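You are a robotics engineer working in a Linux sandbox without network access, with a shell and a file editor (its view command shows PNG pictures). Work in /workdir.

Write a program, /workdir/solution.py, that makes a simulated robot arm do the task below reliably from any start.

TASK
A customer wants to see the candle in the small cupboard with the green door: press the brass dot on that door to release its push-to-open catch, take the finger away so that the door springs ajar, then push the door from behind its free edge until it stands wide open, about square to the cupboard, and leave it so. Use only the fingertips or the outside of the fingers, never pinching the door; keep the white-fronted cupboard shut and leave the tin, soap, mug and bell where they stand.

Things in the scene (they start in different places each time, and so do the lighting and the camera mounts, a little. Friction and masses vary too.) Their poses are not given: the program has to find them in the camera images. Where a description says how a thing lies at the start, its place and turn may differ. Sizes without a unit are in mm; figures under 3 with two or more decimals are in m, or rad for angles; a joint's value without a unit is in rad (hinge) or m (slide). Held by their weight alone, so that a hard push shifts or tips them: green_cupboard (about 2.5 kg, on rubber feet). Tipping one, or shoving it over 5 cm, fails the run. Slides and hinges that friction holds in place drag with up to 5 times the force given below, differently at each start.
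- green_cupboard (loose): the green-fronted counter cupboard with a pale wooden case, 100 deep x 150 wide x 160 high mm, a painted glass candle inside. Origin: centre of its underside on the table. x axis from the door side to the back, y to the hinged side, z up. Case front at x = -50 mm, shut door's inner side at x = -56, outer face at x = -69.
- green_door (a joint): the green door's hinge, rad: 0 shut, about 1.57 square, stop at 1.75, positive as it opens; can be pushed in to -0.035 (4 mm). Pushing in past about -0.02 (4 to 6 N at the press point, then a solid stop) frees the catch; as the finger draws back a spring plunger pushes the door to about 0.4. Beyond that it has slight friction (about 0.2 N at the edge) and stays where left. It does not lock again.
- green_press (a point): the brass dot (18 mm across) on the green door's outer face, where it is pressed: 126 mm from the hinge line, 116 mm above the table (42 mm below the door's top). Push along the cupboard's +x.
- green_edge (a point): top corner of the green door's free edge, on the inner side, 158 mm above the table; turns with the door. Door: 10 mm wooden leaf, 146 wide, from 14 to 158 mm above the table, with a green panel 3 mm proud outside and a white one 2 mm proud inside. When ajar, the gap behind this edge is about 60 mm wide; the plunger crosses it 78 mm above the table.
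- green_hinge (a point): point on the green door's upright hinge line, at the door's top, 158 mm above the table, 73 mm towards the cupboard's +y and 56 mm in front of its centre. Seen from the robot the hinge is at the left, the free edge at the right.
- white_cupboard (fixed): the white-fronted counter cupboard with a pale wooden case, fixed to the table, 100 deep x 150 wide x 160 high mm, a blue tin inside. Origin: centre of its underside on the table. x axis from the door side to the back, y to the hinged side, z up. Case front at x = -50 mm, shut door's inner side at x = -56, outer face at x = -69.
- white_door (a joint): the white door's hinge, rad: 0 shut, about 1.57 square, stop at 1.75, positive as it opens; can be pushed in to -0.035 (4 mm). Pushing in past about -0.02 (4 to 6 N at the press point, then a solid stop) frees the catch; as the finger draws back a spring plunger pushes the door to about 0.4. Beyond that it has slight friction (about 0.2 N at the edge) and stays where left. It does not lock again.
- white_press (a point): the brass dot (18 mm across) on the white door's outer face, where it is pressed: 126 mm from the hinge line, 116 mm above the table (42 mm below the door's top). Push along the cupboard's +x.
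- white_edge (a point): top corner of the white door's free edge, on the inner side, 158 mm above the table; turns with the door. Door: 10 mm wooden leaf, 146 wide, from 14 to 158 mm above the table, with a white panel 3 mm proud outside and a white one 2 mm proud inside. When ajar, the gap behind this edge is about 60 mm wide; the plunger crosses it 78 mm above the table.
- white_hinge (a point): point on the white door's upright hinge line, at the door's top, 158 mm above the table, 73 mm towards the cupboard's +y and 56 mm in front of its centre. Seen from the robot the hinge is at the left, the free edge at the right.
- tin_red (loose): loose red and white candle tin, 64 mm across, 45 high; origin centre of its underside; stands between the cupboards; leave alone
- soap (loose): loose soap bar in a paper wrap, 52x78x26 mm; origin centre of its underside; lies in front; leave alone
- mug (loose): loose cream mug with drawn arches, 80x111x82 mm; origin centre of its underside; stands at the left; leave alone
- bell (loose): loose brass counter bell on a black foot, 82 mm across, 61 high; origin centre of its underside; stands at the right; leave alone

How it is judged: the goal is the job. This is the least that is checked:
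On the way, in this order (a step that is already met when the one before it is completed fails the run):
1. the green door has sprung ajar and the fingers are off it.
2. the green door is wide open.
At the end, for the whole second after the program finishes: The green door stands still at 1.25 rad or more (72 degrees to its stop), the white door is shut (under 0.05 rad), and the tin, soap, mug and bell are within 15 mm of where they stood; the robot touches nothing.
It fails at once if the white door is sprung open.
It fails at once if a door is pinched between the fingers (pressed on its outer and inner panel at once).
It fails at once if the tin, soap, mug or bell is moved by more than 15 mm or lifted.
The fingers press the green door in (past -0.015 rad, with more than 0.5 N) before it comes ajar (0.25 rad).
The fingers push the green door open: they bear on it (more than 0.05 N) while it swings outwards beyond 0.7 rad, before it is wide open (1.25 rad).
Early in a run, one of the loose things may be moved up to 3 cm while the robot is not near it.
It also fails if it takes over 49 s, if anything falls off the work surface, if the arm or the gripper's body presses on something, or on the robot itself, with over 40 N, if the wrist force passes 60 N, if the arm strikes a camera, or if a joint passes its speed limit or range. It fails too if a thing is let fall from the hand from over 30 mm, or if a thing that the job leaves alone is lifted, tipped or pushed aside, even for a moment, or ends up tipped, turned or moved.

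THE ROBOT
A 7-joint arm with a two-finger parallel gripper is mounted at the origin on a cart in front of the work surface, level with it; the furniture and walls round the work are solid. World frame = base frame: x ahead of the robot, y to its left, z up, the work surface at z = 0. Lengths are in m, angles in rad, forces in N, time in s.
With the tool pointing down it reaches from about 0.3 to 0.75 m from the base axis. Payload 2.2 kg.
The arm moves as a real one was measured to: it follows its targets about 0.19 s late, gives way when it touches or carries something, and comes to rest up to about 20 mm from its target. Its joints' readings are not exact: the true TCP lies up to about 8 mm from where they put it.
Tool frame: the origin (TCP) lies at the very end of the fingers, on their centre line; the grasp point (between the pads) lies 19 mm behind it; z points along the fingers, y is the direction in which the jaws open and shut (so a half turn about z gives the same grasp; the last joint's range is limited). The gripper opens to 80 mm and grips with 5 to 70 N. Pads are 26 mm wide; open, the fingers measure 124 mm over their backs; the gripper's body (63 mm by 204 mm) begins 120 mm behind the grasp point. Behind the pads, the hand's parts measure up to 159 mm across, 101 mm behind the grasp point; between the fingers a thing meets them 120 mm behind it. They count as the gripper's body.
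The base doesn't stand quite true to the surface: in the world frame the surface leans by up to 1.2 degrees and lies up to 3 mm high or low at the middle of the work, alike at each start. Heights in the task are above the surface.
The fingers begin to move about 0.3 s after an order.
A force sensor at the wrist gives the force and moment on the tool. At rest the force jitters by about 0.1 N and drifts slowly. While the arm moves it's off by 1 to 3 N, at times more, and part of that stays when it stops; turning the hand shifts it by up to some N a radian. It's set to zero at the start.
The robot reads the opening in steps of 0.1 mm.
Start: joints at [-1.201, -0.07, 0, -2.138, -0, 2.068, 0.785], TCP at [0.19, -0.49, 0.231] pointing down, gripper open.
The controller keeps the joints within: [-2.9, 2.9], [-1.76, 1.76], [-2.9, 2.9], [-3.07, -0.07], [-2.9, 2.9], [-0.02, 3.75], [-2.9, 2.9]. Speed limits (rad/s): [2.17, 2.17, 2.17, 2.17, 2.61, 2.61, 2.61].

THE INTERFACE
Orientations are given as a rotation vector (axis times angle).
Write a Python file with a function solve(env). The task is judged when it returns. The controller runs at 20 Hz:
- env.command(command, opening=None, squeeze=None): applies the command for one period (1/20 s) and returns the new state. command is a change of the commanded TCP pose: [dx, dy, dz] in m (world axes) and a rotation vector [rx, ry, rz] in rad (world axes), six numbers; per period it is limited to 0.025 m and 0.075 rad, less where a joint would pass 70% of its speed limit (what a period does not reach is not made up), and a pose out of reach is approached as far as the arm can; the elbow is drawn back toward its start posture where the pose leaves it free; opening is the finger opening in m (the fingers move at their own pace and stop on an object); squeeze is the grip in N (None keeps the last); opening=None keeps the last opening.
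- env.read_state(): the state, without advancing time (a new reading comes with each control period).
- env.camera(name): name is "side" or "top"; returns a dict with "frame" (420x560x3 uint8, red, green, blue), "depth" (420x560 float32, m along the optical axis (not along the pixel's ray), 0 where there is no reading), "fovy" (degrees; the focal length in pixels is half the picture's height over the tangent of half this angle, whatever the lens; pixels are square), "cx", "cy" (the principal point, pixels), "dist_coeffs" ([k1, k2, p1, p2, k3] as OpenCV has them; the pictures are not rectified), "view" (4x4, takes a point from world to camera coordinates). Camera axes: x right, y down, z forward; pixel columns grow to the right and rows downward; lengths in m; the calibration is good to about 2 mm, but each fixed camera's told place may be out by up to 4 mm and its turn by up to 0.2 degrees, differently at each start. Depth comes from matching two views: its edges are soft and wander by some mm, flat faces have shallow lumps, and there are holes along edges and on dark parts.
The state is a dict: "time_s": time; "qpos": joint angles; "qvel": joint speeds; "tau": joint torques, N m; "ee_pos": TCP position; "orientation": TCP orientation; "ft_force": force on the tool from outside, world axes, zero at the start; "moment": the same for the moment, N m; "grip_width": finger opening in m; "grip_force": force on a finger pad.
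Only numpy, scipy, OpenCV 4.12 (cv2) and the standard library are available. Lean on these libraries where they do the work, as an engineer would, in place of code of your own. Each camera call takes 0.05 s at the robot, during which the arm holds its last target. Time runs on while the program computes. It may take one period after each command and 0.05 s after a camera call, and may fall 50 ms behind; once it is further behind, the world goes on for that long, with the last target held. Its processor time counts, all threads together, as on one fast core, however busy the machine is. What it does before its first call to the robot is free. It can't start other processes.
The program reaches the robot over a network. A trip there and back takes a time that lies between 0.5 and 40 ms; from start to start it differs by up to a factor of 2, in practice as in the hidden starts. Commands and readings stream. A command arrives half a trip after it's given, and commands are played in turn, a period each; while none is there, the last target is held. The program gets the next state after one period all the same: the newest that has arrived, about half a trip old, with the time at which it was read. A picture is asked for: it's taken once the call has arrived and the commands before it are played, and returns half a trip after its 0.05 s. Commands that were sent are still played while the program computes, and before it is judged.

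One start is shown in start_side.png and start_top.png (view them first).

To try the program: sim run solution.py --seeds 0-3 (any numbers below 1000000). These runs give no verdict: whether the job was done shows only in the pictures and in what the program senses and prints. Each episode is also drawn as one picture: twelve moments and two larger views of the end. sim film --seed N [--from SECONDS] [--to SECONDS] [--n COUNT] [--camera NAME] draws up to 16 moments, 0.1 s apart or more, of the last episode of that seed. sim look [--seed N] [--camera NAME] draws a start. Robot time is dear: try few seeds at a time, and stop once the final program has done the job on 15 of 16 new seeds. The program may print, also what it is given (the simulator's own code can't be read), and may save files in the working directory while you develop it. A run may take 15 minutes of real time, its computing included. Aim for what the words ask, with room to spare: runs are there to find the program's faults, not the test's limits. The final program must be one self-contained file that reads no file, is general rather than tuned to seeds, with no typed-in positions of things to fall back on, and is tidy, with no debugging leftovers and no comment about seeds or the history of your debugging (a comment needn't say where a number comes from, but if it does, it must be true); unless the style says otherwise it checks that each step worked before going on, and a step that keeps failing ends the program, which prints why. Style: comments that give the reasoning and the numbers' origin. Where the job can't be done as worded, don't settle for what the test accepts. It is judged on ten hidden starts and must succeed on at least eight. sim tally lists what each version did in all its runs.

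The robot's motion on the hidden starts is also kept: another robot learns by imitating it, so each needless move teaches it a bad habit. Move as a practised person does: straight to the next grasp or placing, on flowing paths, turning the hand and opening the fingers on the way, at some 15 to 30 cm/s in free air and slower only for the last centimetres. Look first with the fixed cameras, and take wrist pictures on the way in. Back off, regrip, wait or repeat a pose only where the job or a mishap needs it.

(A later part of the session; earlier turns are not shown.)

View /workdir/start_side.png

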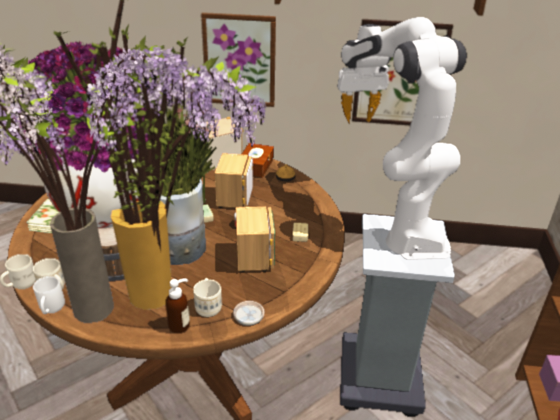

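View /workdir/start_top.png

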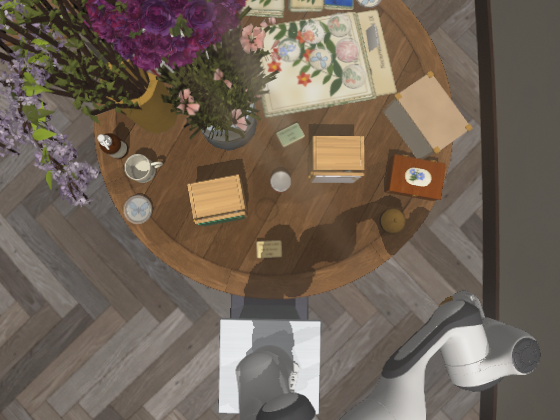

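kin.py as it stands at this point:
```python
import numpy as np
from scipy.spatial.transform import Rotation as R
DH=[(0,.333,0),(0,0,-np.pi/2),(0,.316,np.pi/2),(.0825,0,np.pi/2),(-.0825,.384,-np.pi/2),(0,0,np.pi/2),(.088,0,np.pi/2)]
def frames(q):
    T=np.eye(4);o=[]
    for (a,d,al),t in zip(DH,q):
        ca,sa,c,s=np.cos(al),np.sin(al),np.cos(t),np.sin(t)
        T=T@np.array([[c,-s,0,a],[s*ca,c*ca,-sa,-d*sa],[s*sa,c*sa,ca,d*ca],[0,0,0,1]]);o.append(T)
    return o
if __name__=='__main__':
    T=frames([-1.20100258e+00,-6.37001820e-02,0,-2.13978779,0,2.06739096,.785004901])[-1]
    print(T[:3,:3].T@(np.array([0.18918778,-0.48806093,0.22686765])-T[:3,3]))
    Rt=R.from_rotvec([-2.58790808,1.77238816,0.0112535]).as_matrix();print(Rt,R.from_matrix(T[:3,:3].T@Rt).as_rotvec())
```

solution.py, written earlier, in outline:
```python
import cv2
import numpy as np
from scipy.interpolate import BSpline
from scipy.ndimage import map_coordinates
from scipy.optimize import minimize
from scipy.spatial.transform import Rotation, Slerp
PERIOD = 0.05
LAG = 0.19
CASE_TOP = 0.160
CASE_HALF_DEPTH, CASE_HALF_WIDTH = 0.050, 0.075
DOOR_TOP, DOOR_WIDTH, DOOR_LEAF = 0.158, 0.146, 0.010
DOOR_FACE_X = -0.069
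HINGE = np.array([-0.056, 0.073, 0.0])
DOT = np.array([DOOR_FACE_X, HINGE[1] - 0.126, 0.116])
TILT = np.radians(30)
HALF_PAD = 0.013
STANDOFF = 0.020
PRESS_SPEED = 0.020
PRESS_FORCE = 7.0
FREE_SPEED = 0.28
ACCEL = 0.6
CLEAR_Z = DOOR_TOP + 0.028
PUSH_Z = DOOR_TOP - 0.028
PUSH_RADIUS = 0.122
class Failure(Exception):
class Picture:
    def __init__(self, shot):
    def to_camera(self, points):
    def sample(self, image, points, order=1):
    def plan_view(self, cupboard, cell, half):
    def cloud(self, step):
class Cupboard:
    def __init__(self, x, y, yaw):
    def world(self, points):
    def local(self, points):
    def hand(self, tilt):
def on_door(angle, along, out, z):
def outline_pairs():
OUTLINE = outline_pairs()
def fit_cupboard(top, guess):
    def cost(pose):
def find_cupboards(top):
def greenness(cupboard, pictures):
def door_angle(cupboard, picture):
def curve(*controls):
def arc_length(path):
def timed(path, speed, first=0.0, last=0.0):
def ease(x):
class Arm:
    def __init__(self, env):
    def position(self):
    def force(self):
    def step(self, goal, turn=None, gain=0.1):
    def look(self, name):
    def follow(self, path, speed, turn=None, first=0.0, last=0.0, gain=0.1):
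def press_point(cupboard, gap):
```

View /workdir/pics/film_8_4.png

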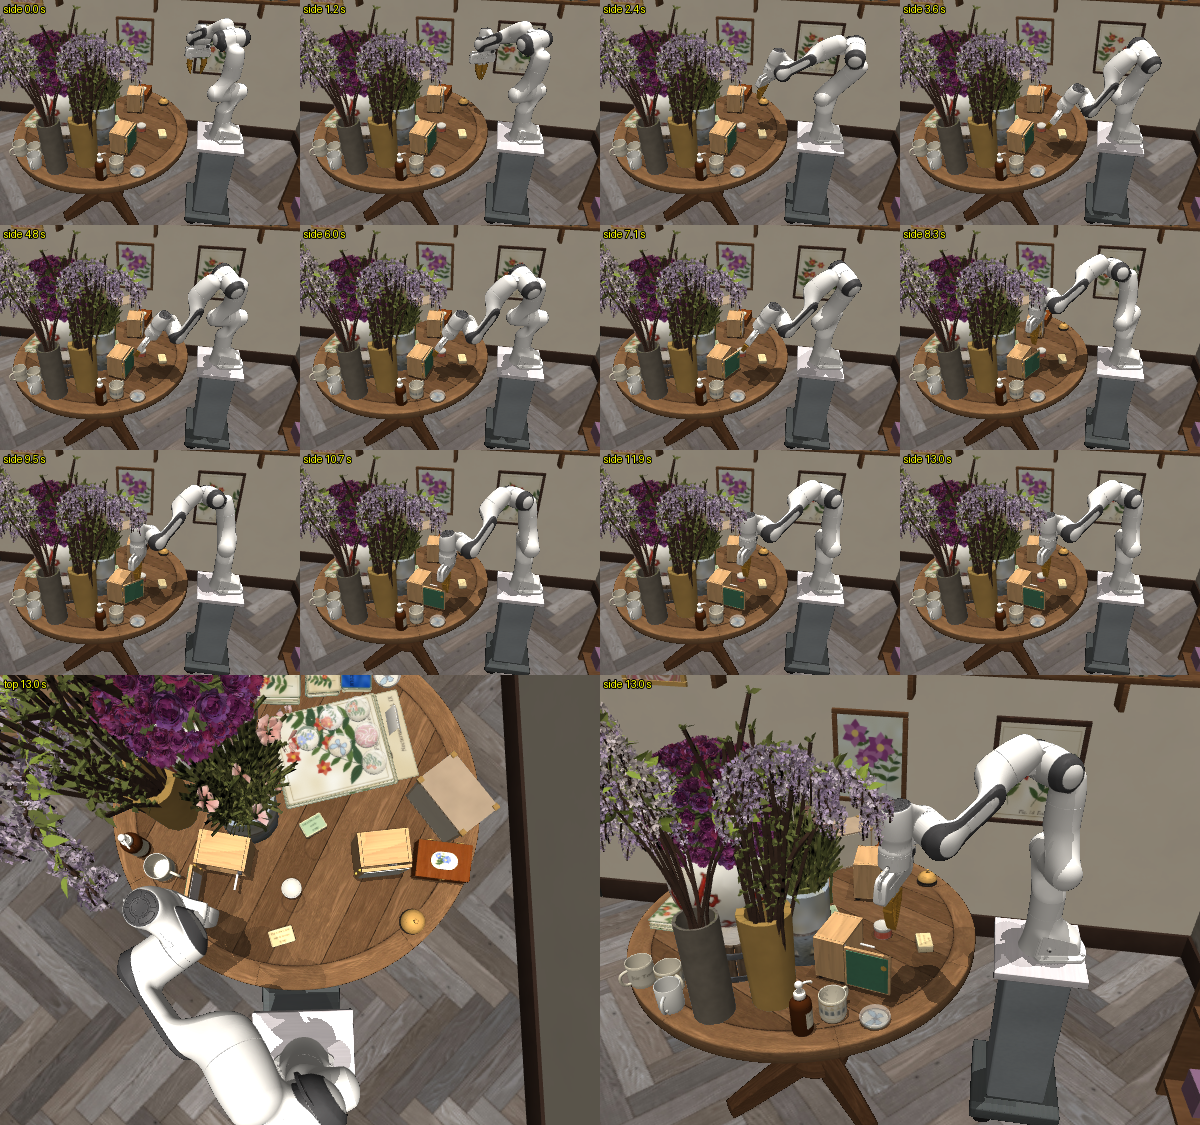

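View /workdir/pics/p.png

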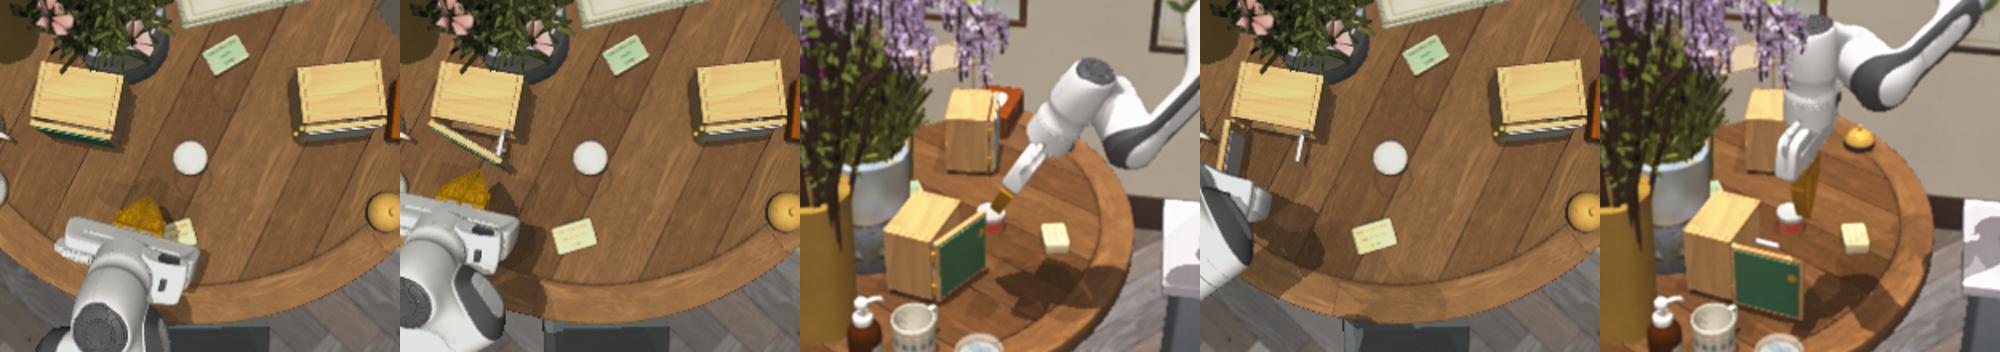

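```bash
cd /workdir; cat > ident.py <<'E'
import pickle,sys,glob,os,numpy as np,cv2
from kin import *
f=sys.argv[1] if len(sys.argv)>1 else max(glob.glob('data/r*.pkl'),key=os.path.getmtime)
log,pics=pickle.load(open(f,'rb'))
TT=np.eye(4);TT[:3,:3]=R.from_rotvec([0,0,-.785005]).as_matrix();TT[2,3]=.3123
def fkj(q):
    F=frames(q);T=F[-1]@TT
    return T,np.array([np.r_[np.cross(A[:3,2],T[:3,3]-A[:3,3]),A[:3,2]] for A in F]).T
q0=np.array([-1.201,-.07,0,-2.138,0,2.068,.785]);T,_=fkj(q0);print(T[:3,3])
p=T[:3,3].copy();r=R.from_matrix(T[:3,:3]);t=np.array([l[1]['time_s'] for l in log]);Q=np.array([l[1]['qpos'] for l in log]);QD=[]
for l,tt in zip(log,t):
    p=p+l[0][:3];r=R.from_rotvec(l[0][3:])*r
    q=np.array([np.interp(tt+.15,t,Q[:,k]) for k in range(7)])
    for _ in range(6):
        T,J=fkj(q);q=q+np.linalg.pinv(J)@np.r_[p-T[:3,3],(r*R.from_matrix(T[:3,:3]).inv()).as_rotvec()]
    QD.append(q)
QD=np.array(QD)
im=np.full((7*200,1500,3),255,np.uint8)
V=np.gradient(Q,t,axis=0)
for k in range(7):
    e=QD[:,k]-Q[:,k];A=np.c_[V[:,k],np.tanh(V[:,k]/.02),np.gradient(V[:,k],t),np.ones(len(t))];m=abs(V[:,k])>.03
    c=np.linalg.lstsq(A[m],e[m],rcond=None)[0];print(k+1,c.round(4),np.std((A@c-e)[m]).round(4))
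    for y,col in((e-c[0]*V[:,k],(0,0,255)),(V[:,k]*.1,(255,0,0)),(0*e,(0,0,0))):
        cv2.polylines(im,[np.c_[t*125,k*200+100-y*1500].astype(np.int32)],False,col)
cv2.imwrite('pics/j.png',im)
E
python3 ident.py
```

View /workdir/pics/j.png

```text
[ 0.18976691 -0.48955825  0.23105093]
1 [ 0.1758  0.0937  0.0091 -0.1102] 0.053
2 [0.3557 0.0056 0.0413 0.0423] 0.0531
3 [ 0.1777  0.0422 -0.0094  0.0689] 0.0749
4 [0.3009 0.0192 0.0183 0.0487] 0.0364
5 [ 0.1631  0.0461  0.0249 -0.0271] 0.034
6 [ 0.2664 -0.0013  0.0087  0.0014] 0.0318
7 [ 0.184   0.0137  0.0128 -0.0023] 0.0261
```

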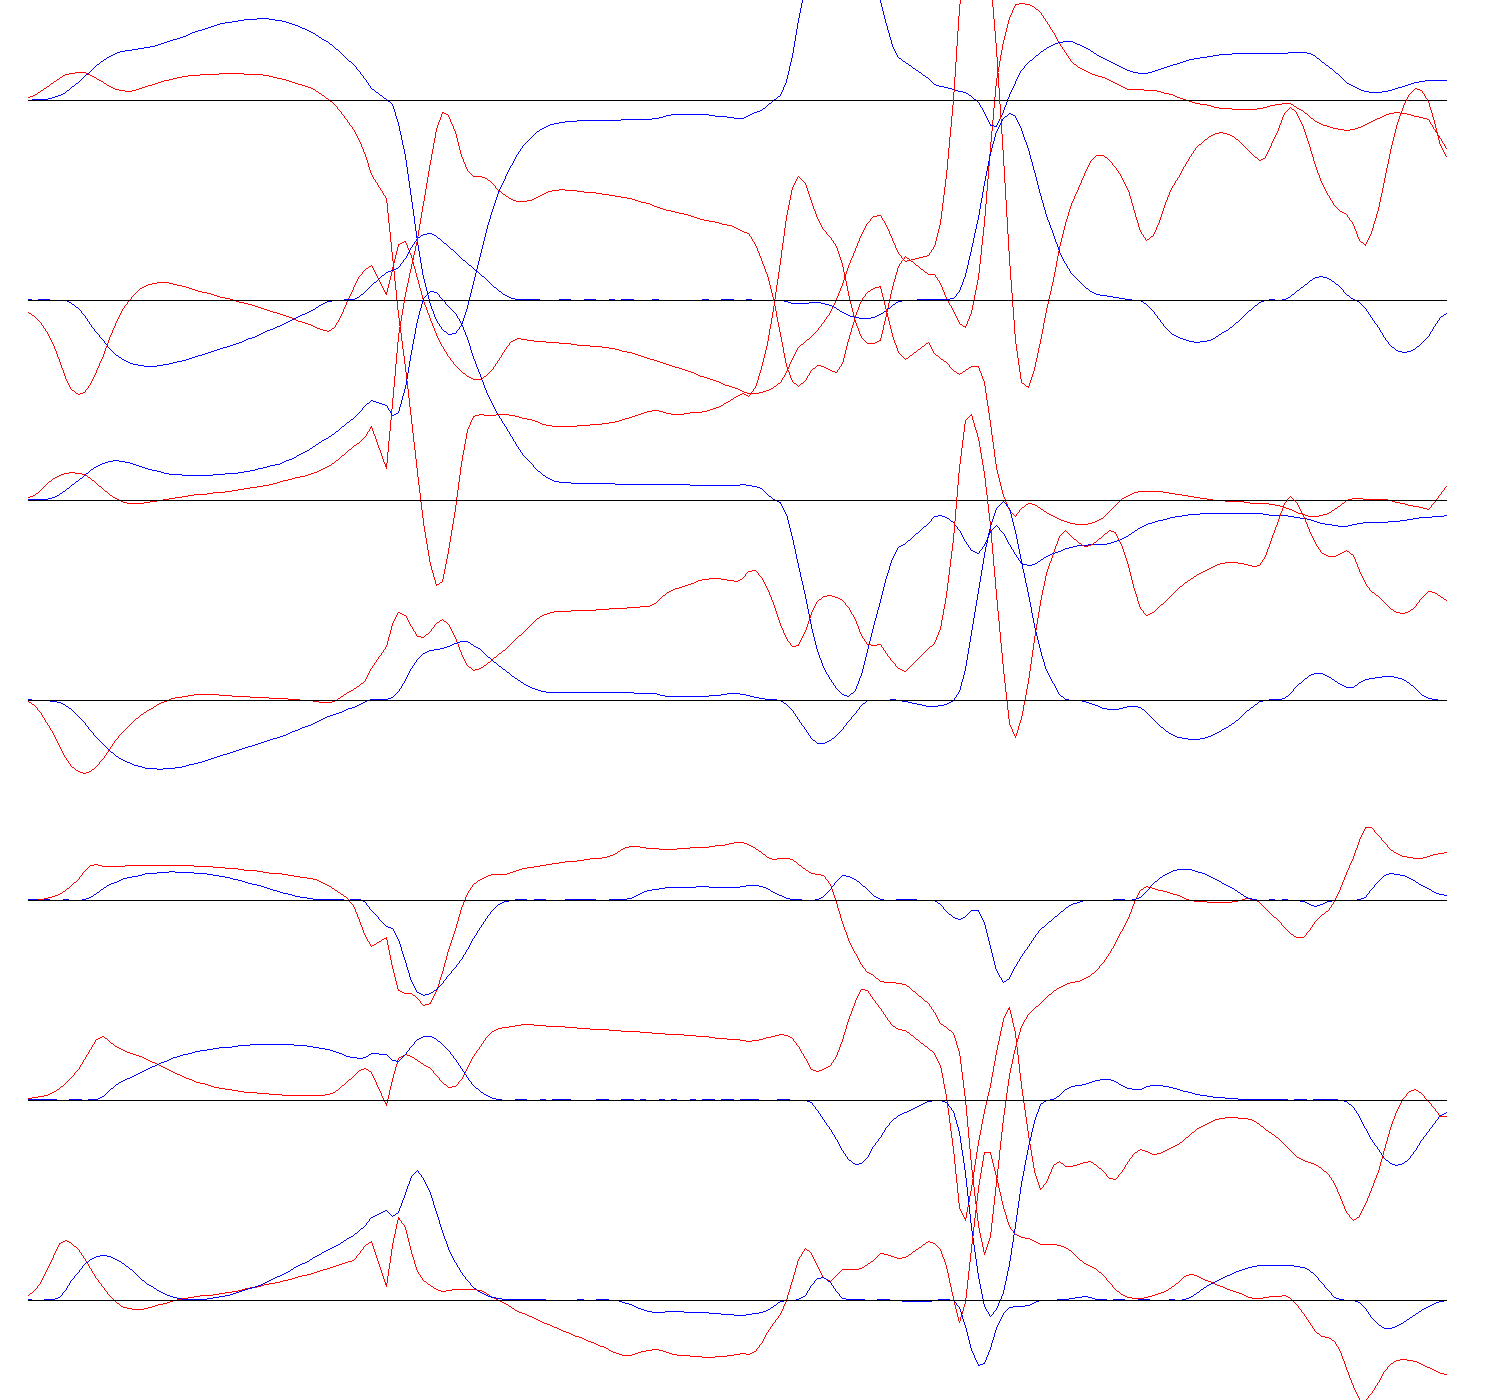

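```bash
cd /workdir; cat >> ident.py <<'E'
np.set_printoptions(suppress=True,linewidth=200,precision=3)
r=R.from_matrix(fkj(q0)[0][:3,:3])
for i,l in enumerate(log):
    r=R.from_rotvec(l[0][3:])*r
    if i%4==0: print('%.2f'%t[i],Q[i],(r*R.from_rotvec(l[1]['orientation']).inv()).as_rotvec(),np.linalg.norm(l[0][3:]).round(3))
E
python3 ident.py
```

```text
[ 0.18976691 -0.48955825  0.23105093]
1 [ 0.1758  0.0937  0.0091 -0.1102] 0.053
2 [0.3557 0.0056 0.0413 0.0423] 0.0531
3 [ 0.1777  0.0422 -0.0094  0.0689] 0.0749
4 [0.3009 0.0192 0.0183 0.0487] 0.0364
5 [ 0.1631  0.0461  0.0249 -0.0271] 0.034
6 [ 0.2664 -0.0013  0.0087  0.0014] 0.0318
7 [ 0.184   0.0137  0.0128 -0.0023] 0.0261
0.23 [-1.201 -0.064 -0.    -2.14  -0.     2.067  0.785] [-0.008 -0.003  0.   ] 0.0
0.42 [-1.2   -0.064  0.    -2.14   0.     2.067  0.785] [-0.009 -0.004  0.001] 0.001
0.62 [-1.189 -0.066  0.014 -2.149 -0.     2.067  0.8  ] [-0.02  -0.014  0.006] 0.007
0.82 [-1.151 -0.098  0.053 -2.189  0.005  2.068  0.852] [-0.041 -0.037  0.025] 0.015
1.02 [-1.09  -0.17   0.105 -2.262  0.028  2.086  0.906] [-0.053 -0.053  0.042] 0.02
1.23 [-1.021 -0.257  0.149 -2.351  0.061  2.123  0.935] [-0.057 -0.064  0.059] 0.025
1.43 [-0.945 -0.343  0.185 -2.442  0.098  2.174  0.943] [-0.06  -0.073  0.073] 0.028
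1.62 [-0.857 -0.421  0.218 -2.529  0.135  2.237  0.944] [-0.061 -0.08   0.083] 0.03
1.82 [-0.758 -0.489  0.251 -2.606  0.167  2.305  0.947] [-0.058 -0.085  0.088] 0.03
2.02 [-0.652 -0.545  0.288 -2.672  0.193  2.377  0.958] [-0.053 -0.087  0.089] 0.03
2.23 [-0.544 -0.587  0.332 -2.728  0.209  2.451  0.982] [-0.046 -0.086  0.086] 0.028
2.42 [-0.442 -0.614  0.386 -2.771  0.217  2.525  1.022] [-0.037 -0.082  0.078] 0.024
2.62 [-0.355 -0.625  0.459 -2.801  0.217  2.595  1.08 ] [-0.028 -0.075  0.066] 0.02
2.83 [-0.292 -0.625  0.554 -2.817  0.217  2.656  1.156] [-0.02  -0.063  0.051] 0.014
3.09 [-0.266 -0.602  0.727 -2.82   0.196  2.739  1.301] [ 0.003 -0.031  0.014] 0.0
3.29 [-0.307 -0.554  0.858 -2.805  0.137  2.795  1.428] [ 0.02  -0.018  0.001] 0.002
3.49 [-0.538 -0.469  1.117 -2.745  0.013  2.877  1.585] [ 0.049 -0.007  0.003] 0.001
3.69 [-0.847 -0.399  1.375 -2.673 -0.088  2.942  1.656] [ 0.053 -0.014  0.007] 0.0
3.89 [-1.088 -0.357  1.565 -2.601 -0.14   2.963  1.674] [ 0.039 -0.019  0.011] 0.0
4.09 [-1.214 -0.344  1.678 -2.555 -0.148  2.964  1.676] [ 0.027 -0.021  0.01 ] 0.0
4.29 [-1.275 -0.344  1.739 -2.533 -0.148  2.964  1.677] [ 0.024 -0.021  0.007] 0.0
4.49 [-1.31  -0.344  1.768 -2.522 -0.148  2.964  1.677] [ 0.022 -0.022  0.01 ] 0.0
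4.69 [-1.338 -0.344  1.79  -2.512 -0.148  2.964  1.677] [ 0.02  -0.021  0.014] 0.0
4.89 [-1.365 -0.344  1.812 -2.503 -0.148  2.964  1.677] [ 0.017 -0.02   0.018] 0.0
5.09 [-1.392 -0.344  1.833 -2.493 -0.147  2.964  1.673] [ 0.016 -0.02   0.019] 0.0
5.29 [-1.417 -0.344  1.854 -2.485 -0.135  2.964  1.658] [ 0.013 -0.021  0.019] 0.0
5.49 [-1.437 -0.344  1.875 -2.48  -0.118  2.964  1.643] [ 0.01  -0.026  0.017] 0.0
5.69 [-1.457 -0.344  1.895 -2.476 -0.101  2.964  1.626] [ 0.007 -0.031  0.016] 0.0
5.89 [-1.48  -0.344  1.914 -2.469 -0.084  2.964  1.607] [ 0.003 -0.033  0.016] 0.0
6.09 [-1.5   -0.344  1.933 -2.463 -0.066  2.964  1.588] [-0.001 -0.037  0.014] 0.0
6.29 [-1.501 -0.345  1.935 -2.463 -0.056  2.964  1.58 ] [-0.003 -0.038  0.014] 0.0
6.49 [-1.392 -0.349  1.846 -2.49  -0.055  2.964  1.583] [ 0.008 -0.03   0.001] 0.0
6.69 [-1.117 -0.355  1.627 -2.545 -0.048  2.937  1.609] [ 0.011 -0.021 -0.011] 0.0
6.89 [-0.82  -0.375  1.37  -2.574 -0.019  2.861  1.61 ] [ 0.007 -0.019 -0.006] 0.0
7.09 [-0.644 -0.397  1.201 -2.575 -0.011  2.798  1.61 ] [-0.001 -0.011  0.003] 0.0
7.42 [-0.553 -0.401  1.099 -2.583 -0.011  2.773  1.606] [-0.013 -0.013  0.015] 0.0
7.62 [-0.535 -0.401  1.077 -2.59  -0.019  2.771  1.606] [0.007 0.063 0.015] 0.045
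7.83 [-0.526 -0.361  1.023 -2.541 -0.039  2.664  1.567] [0.096 0.281 0.024] 0.076
8.03 [-0.552 -0.171  0.975 -2.316 -0.101  2.387  1.506] [0.119 0.231 0.011] 0.009
8.22 [-0.53   0.067  0.904 -2.097 -0.191  2.221  1.496] [0.056 0.113 0.018] 0.0
8.43 [-0.467  0.209  0.823 -2.027 -0.232  2.207  1.494] [0.012 0.049 0.02 ] 0.0
8.62 [-0.39   0.259  0.757 -2.023 -0.244  2.219  1.495] [0.007 0.016 0.001] 0.0
8.82 [-0.324  0.272  0.697 -2.028 -0.244  2.243  1.498] [ 0.008  0.015 -0.006] 0.0
9.03 [-0.277  0.275  0.643 -2.04  -0.244  2.266  1.498] [ 0.014  0.017 -0.003] 0.0
9.22 [-0.24   0.272  0.606 -2.052 -0.239  2.282  1.498] [ 0.017  0.017 -0.003] 0.0
9.43 [-0.197  0.237  0.58  -2.092 -0.205  2.299  1.498] [ 0.014  0.017 -0.005] 0.0
9.62 [-0.143  0.182  0.56  -2.144 -0.165  2.309  1.503] [ 0.015  0.017 -0.015] 0.0
9.82 [-0.084  0.133  0.542 -2.189 -0.138  2.312  1.527] [ 0.022  0.019 -0.018] 0.0
10.03 [-0.022  0.107  0.525 -2.211 -0.129  2.313  1.566] [ 0.028  0.023 -0.018] 0.0
10.22 [ 0.04   0.106  0.505 -2.212 -0.129  2.314  1.612] [ 0.029  0.025 -0.016] 0.0
10.43 [ 0.103  0.111  0.484 -2.202 -0.129  2.314  1.658] [ 0.025  0.029 -0.011] 0.0
10.62 [ 0.16   0.139  0.455 -2.169 -0.135  2.314  1.689] [ 0.016  0.033 -0.009] 0.0
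10.82 [ 0.191  0.155  0.42  -2.147 -0.135  2.313  1.691] [ 0.012  0.036 -0.003] 0.0
11.03 [ 0.203  0.142  0.39  -2.121 -0.128  2.275  1.678] [0.02  0.038 0.009] 0.0
11.22 [ 0.217  0.083  0.361 -2.09  -0.095  2.192  1.642] [0.023 0.04  0.013] 0.0
11.43 [ 0.239  0.02   0.336 -2.075 -0.071  2.126  1.623] [0.025 0.049 0.013] 0.0
```

```bash
cd /workdir; cat > iksim.py <<'E'
import pickle,sys,glob,os,numpy as np,cv2
from kin import *
TT=np.eye(4);TT[:3,:3]=R.from_rotvec([0,0,-.785005]).as_matrix();TT[2,3]=.3123
def fkj(q):
    F=frames(q);T=F[-1]@TT
    return T,np.array([np.r_[np.cross(A[:3,2],T[:3,3]-A[:3,3]),A[:3,2]] for A in F]).T
q0=np.array([-1.201,-.07,0,-2.138,0,2.068,.785])
def ik(q,p,r,k,w=np.ones(7)):
    for i in range(3):
        T,J=fkj(q);Ji=np.linalg.pinv(J)
        q=q+Ji@np.r_[p-T[:3,3],(r*R.from_matrix(T[:3,:3]).inv()).as_rotvec()]+(i==0)*k*(np.eye(7)-Ji@J)@(w*(q0-q))
    return q
def run(cmds,k,w=np.ones(7)):
    T,_=fkj(q0);p=T[:3,3].copy();r=R.from_matrix(T[:3,:3]);q=q0;o=[]
    for c in cmds:
        p=p+c[:3];r=R.from_rotvec(c[3:])*r;q=ik(q,p,r,k,w);o.append(q)
    return np.array(o)
if __name__=='__main__':
  log,pics=pickle.load(open(max(glob.glob('data/r*.pkl'),key=os.path.getmtime),'rb'))
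  Q=np.array([l[1]['qpos'] for l in log]);np.set_printoptions(suppress=True,linewidth=200,precision=3)
  for w in (np.ones(7),np.eye(7)[2]):
   for k in(0,.005,.01,.02,.05,.1,.2):
    QD=run([l[0] for l in log],k,w);print(k,np.sqrt(((QD[:-4]-Q[4:])**2).mean(0)),QD[[50,100,-1]][:,:3].ravel())
  print(Q[[54,104,-1]][:,:3].ravel())
E
python3 iksim.py
```

```text
0 [0.946 0.325 0.893 0.083 0.382 0.057 0.271] [-0.375 -0.684  0.744 -1.565 -0.451  2.028 -1.459 -0.144  1.972]
0.005 [0.885 0.371 0.817 0.087 0.442 0.076 0.311] [-0.372 -0.682  0.74  -1.56  -0.456  2.026 -1.237 -0.384  1.669]
0.01 [0.862 0.405 0.783 0.09  0.483 0.092 0.338] [-0.369 -0.681  0.736 -1.555 -0.461  2.024 -1.224 -0.493  1.614]
0.02 [0.843 0.442 0.752 0.094 0.531 0.112 0.368] [-0.364 -0.678  0.73  -1.544 -0.472  2.019 -1.222 -0.555  1.587]
0.05 [0.828 0.477 0.726 0.099 0.582 0.13  0.402] [-0.35  -0.671  0.714 -1.52  -0.499  2.008 -1.222 -0.549  1.59 ]
0.1 [0.823 0.489 0.718 0.101 0.607 0.135 0.42 ] [-0.337 -0.665  0.697 -1.499 -0.526  1.997 -1.222 -0.521  1.602]
0.2 [0.157 0.129 0.168 0.085 0.341 0.036 0.255] [-0.324 -0.658  0.681 -1.487 -0.544  1.99  -0.23   0.083  0.801]
0 [0.946 0.325 0.893 0.083 0.382 0.057 0.271] [-0.375 -0.684  0.744 -1.565 -0.451  2.028 -1.459 -0.144  1.972]
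0.005 [0.901 0.355 0.836 0.085 0.406 0.07  0.285] [-0.361 -0.677  0.727 -1.576 -0.44   2.033 -1.242 -0.364  1.681]
0.01 [0.859 0.415 0.774 0.09  0.466 0.102 0.321] [-0.348 -0.67   0.71  -1.586 -0.431  2.038 -1.224 -0.608  1.567]
0.02 [0.221 0.128 0.232 0.082 0.149 0.056 0.099] [-0.322 -0.658  0.679 -1.602 -0.417  2.045 -0.131  0.076  0.698]
0.05 [0.13  0.096 0.127 0.079 0.108 0.045 0.077] [-0.255 -0.63   0.595 -1.616 -0.406  2.052  0.329  0.06   0.228]
0.1 [0.878 0.3   0.927 0.115 0.595 0.115 0.424] [-0.171 -0.602  0.488  0.163  0.192  0.195  0.543  0.059  0.01 ]
0.2 [1.006 0.293 1.06  0.112 0.579 0.095 0.417] [-0.062 -0.574  0.353  0.346  0.187  0.008  0.552  0.059  0.001]
[-0.273 -0.623  0.612 -1.437 -0.344  1.875  0.259 -0.003  0.319]
```

```bash
cd /workdir; cat > opt.py <<'E'
from iksim import *
import solution as S
from solution import *
poses=[(.484,.234,0),(.6565,-.155,.67),(.537,-.176,.39),(.557,.048,-.14),(.515,.054,-.57),(.68,-.197,-.165),(.508,.259,.23),(.637,.22,-.21),(.63,-.246,.08),(.55,.2,.5),(.55,.25,-.55)]
T0,_=fkj(q0);np.set_printoptions(suppress=True,linewidth=200,precision=2)
for tilt,late,back in((30,0,.09),(20,0,.05),(20,.5,.05),(25,.5,.05),(15,.5,.05)):
  S.TILT=np.radians(tilt);res=[]
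  for p in poses:
    g=Cupboard(*p);start=T0[:3,3];end=press_point(g,.02);over=press_point(g,back);over[2]=.22
    mid=(start+over)/2;mid[:2]*=(np.hypot(*start[:2])+np.hypot(*over[:2]))/2/np.hypot(*mid[:2])*(1.05 if late else 1)
    pts,sh=timed(curve(start,mid,over,press_point(g,back-.01),end),.28,last=.02)
    y0=np.arctan2(T0[1,0],T0[0,0])
    rs=[R.from_euler('xyz',[np.pi,-S.TILT*ease((s-late)/(.95-late)),y0+(g.yaw-y0)*ease(s/.92)]) for s in sh];P=list(pts);n1=len(P)
    for k in range(30):P.append(P[-1]+g.axes[:,0]*.001);rs.append(rs[-1])
    n2=len(P);a=P[-1];b=a-g.axes[:,0]*.06;c=b+[0,0,.075]
    for x in timed(curve(a,b,c),.2)[0]:P.append(x);rs.append(rs[-1])
    gap=g.world(on_door(.35,.122,-.026,.186))
    for x,s in zip(*timed(curve(c,gap),.1)):P.append(x);rs.append(g.hand(S.TILT*(1-ease(s))))
    n3=len(P)
    for x in timed(g.world(on_door(np.linspace(.35,1.57,200),.122,-.02,.13)),.12)[0]:P.append(x);rs.append(rs[-1])
    q=q0;Q=[]
    for x,r in zip(P,rs):q=ik(q,x,r,.04,np.eye(7)[2]);Q.append(q)
    Q=np.array(Q);V=abs(np.diff(Q,axis=0))/.05
    res.append([Q[n2,0],Q[n2,1],Q[n2,2],V[n1-15:n1,0].max(),V[n2:n3-1,0].max(),Q[:,3].min(),Q[:,5].max(),abs(Q[:,6]).max()])
  print(tilt,late,back);print(np.array(res).T)
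E
python3 opt.py
```

```text
30 0 0.09
[[-0.27 -0.61 -0.57 -0.48 -0.53 -0.31 -0.23 -1.46 -0.56  0.47 -0.93]
 [-0.39  0.4   0.06 -0.21 -0.47  0.22 -0.2  -0.3   0.22 -0.05 -0.35]
 [ 0.87  0.11 -0.03  0.61  0.87 -0.01  0.76  1.85  0.03 -0.14  1.61]
 [ 1.15  0.27  0.64  0.69  1.1   0.86  0.77  2.54  0.55  1.82  1.62]
 [ 1.38  0.76  0.26  0.96  1.31  0.36  1.23  2.35  0.35  1.02  1.39]
 [-3.19 -2.25 -2.66 -3.16 -3.07 -2.62 -3.15 -2.8  -2.48 -2.96 -2.76]
 [ 3.15  2.42  2.59  3.25  2.95  3.05  3.25  3.01  2.78  3.09  2.67]
 [ 1.48  0.98  1.07  1.16  2.    0.85  1.18  1.85  0.82  0.85  2.37]]
20 0 0.05
[[-0.02 -0.58 -0.61 -0.28 -0.3  -0.5   0.04 -0.   -0.63  0.07  0.07]
 [-0.31  0.41  0.06 -0.21 -0.36  0.23 -0.18  0.11  0.24 -0.06  0.01]
 [ 0.54  0.13  0.05  0.33  0.55  0.11  0.4   0.35  0.09  0.16  0.53]
 [ 0.5   0.23  0.44  0.54  0.5   0.34  0.48  0.27  0.31  0.5   0.56]
 [ 0.74  0.56  0.23  0.44  0.78  0.17  0.53  0.29  0.3   0.26  0.41]
 [-2.96 -2.24 -2.66 -2.92 -2.93 -2.39 -2.89 -2.59 -2.37 -2.75 -2.65]
 [ 2.88  2.4   2.59  2.93  2.78  2.83  2.93  2.72  2.68  2.87  2.52]
 [ 1.48  0.82  0.81  1.18  1.79  0.85  1.2   1.87  0.82  0.85  2.41]]
20 0.5 0.05
[[-0.04 -0.62 -0.64 -0.29 -0.31 -0.52  0.02  0.03 -0.67  0.05  0.12]
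 [-0.32  0.41  0.06 -0.21 -0.36  0.23 -0.18  0.11  0.24 -0.06  0.01]
 [ 0.55  0.17  0.08  0.34  0.56  0.13  0.42  0.32  0.12  0.18  0.48]
 [ 0.63  0.25  0.35  0.63  0.59  0.31  0.59  0.24  0.18  0.6   0.36]
 [ 0.76  0.58  0.24  0.45  0.78  0.18  0.55  0.27  0.32  0.26  0.38]
 [-2.95 -2.24 -2.66 -2.92 -2.92 -2.39 -2.89 -2.55 -2.37 -2.75 -2.57]
 [ 2.88  2.41  2.59  2.93  2.78  2.83  2.93  2.73  2.69  2.87  2.52]
 [ 1.48  0.82  0.81  1.18  1.79  0.85  1.2   1.86  0.82  0.86  2.41]]
25 0.5 0.05
[[-0.15 -0.65 -0.65 -0.38 -0.41 -0.5  -0.1  -0.09 -0.66  0.15  0.  ]
 [-0.35  0.41  0.05 -0.22 -0.41  0.22 -0.2   0.1   0.23 -0.07  0.01]
 [ 0.7   0.18  0.07  0.45  0.71  0.12  0.56  0.43  0.12  0.12  0.63]
 [ 0.69  0.25  0.41  0.72  0.63  0.38  0.67  0.78  0.21  0.74  0.92]
 [ 1.04  0.69  0.26  0.7   1.04  0.2   0.87  0.41  0.36  0.56  0.46]
 [-3.02 -2.24 -2.66 -3.   -2.98 -2.47 -2.96 -2.61 -2.37 -2.81 -2.61]
 [ 3.01  2.44  2.61  3.09  2.87  2.96  3.08  2.81  2.76  2.98  2.53]
 [ 1.47  0.82  0.87  1.17  1.89  0.85  1.19  2.1   0.82  0.86  2.57]]
15 0.5 0.05
[[ 0.04 -0.59 -0.64 -0.24 -0.23 -0.52  0.08  0.08 -0.66  0.01  0.17]
 [-0.28  0.42  0.07 -0.19 -0.32  0.26 -0.16  0.13  0.26 -0.05  0.01]
 [ 0.45  0.17  0.1   0.28  0.45  0.13  0.35  0.27  0.12  0.2   0.4 ]
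 [ 0.57  0.25  0.32  0.56  0.56  0.3   0.52  0.3   0.19  0.51  0.29]
 [ 0.54  0.47  0.21  0.31  0.58  0.15  0.37  0.2   0.27  0.1   0.34]
 [-2.88 -2.24 -2.66 -2.84 -2.87 -2.3  -2.8  -2.47 -2.37 -2.68 -2.53]
 [ 2.76  2.37  2.55  2.79  2.69  2.68  2.78  2.64  2.6   2.75  2.5 ]
 [ 1.48  0.82  0.81  1.18  1.77  0.85  1.2   1.69  0.82  0.86  2.26]]
```

```bash
cd /workdir; sim film --seed 4 --from 6.0 --to 8.2 --n 12 --camera top; cat > fz.py <<'E'
import pickle,sys,glob,os,numpy as np
from solution import *
log,pics=pickle.load(open(max(glob.glob('data/r*.pkl'),key=os.path.getmtime),'rb'))
o=[]
for i,ax in((6,0),(4,0),(3,1),(1,1)):
    st,n,c=pics[i];p=Picture(c);Rm=Rotation.from_rotvec(st['orientation']).as_matrix()
    U,V=np.meshgrid(np.arange(-.08,.08,.0004),np.arange(-.15,.03,.0004))
    P=st['ee_pos']+U[...,None]*Rm[:,ax]+V[...,None]*Rm[:,2]
    im=np.dstack([p.sample(p.rgb[...,k],P) for k in(2,1,0)]).astype(np.uint8).copy()
    cv2.drawMarker(im,(200,375),(0,0,255));cv2.line(im,(168,300),(232,300),(255,0,0));o.append(im)
cv2.imwrite('pics/f.png',np.hstack(o))
E
python3 fz.py; ls -t pics | head -3
```

View /workdir/pics/f.png

```text
picture: /workdir/pics/part_0_4.png
f.png
part_0_4.png
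j.png
```

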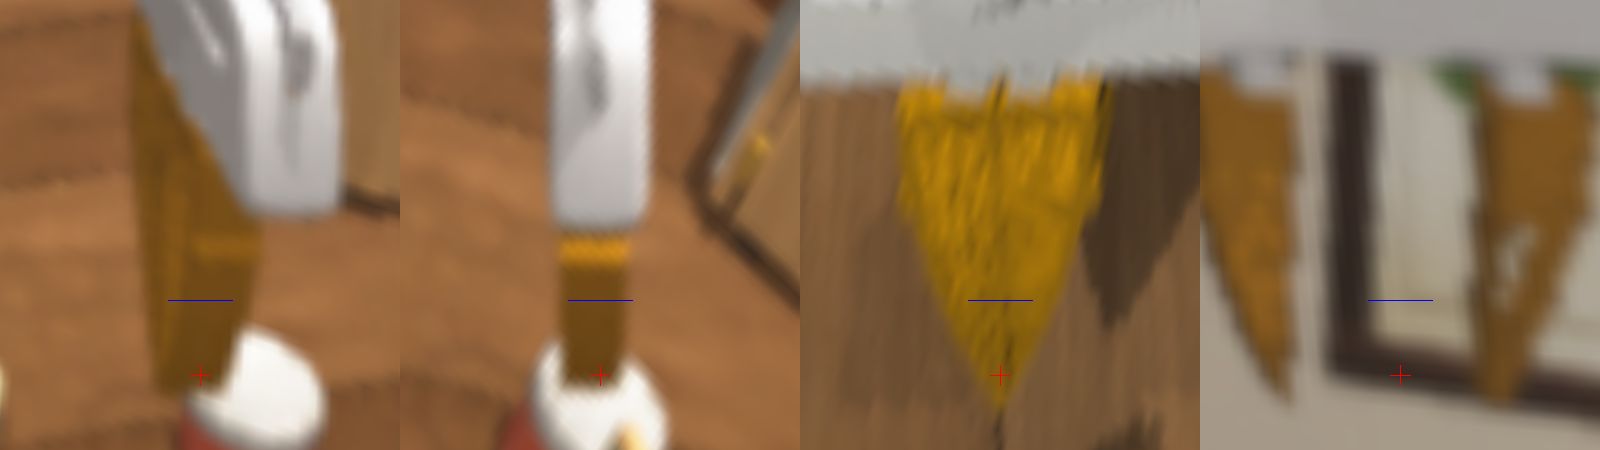

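View /workdir/pics/part_0_4.png

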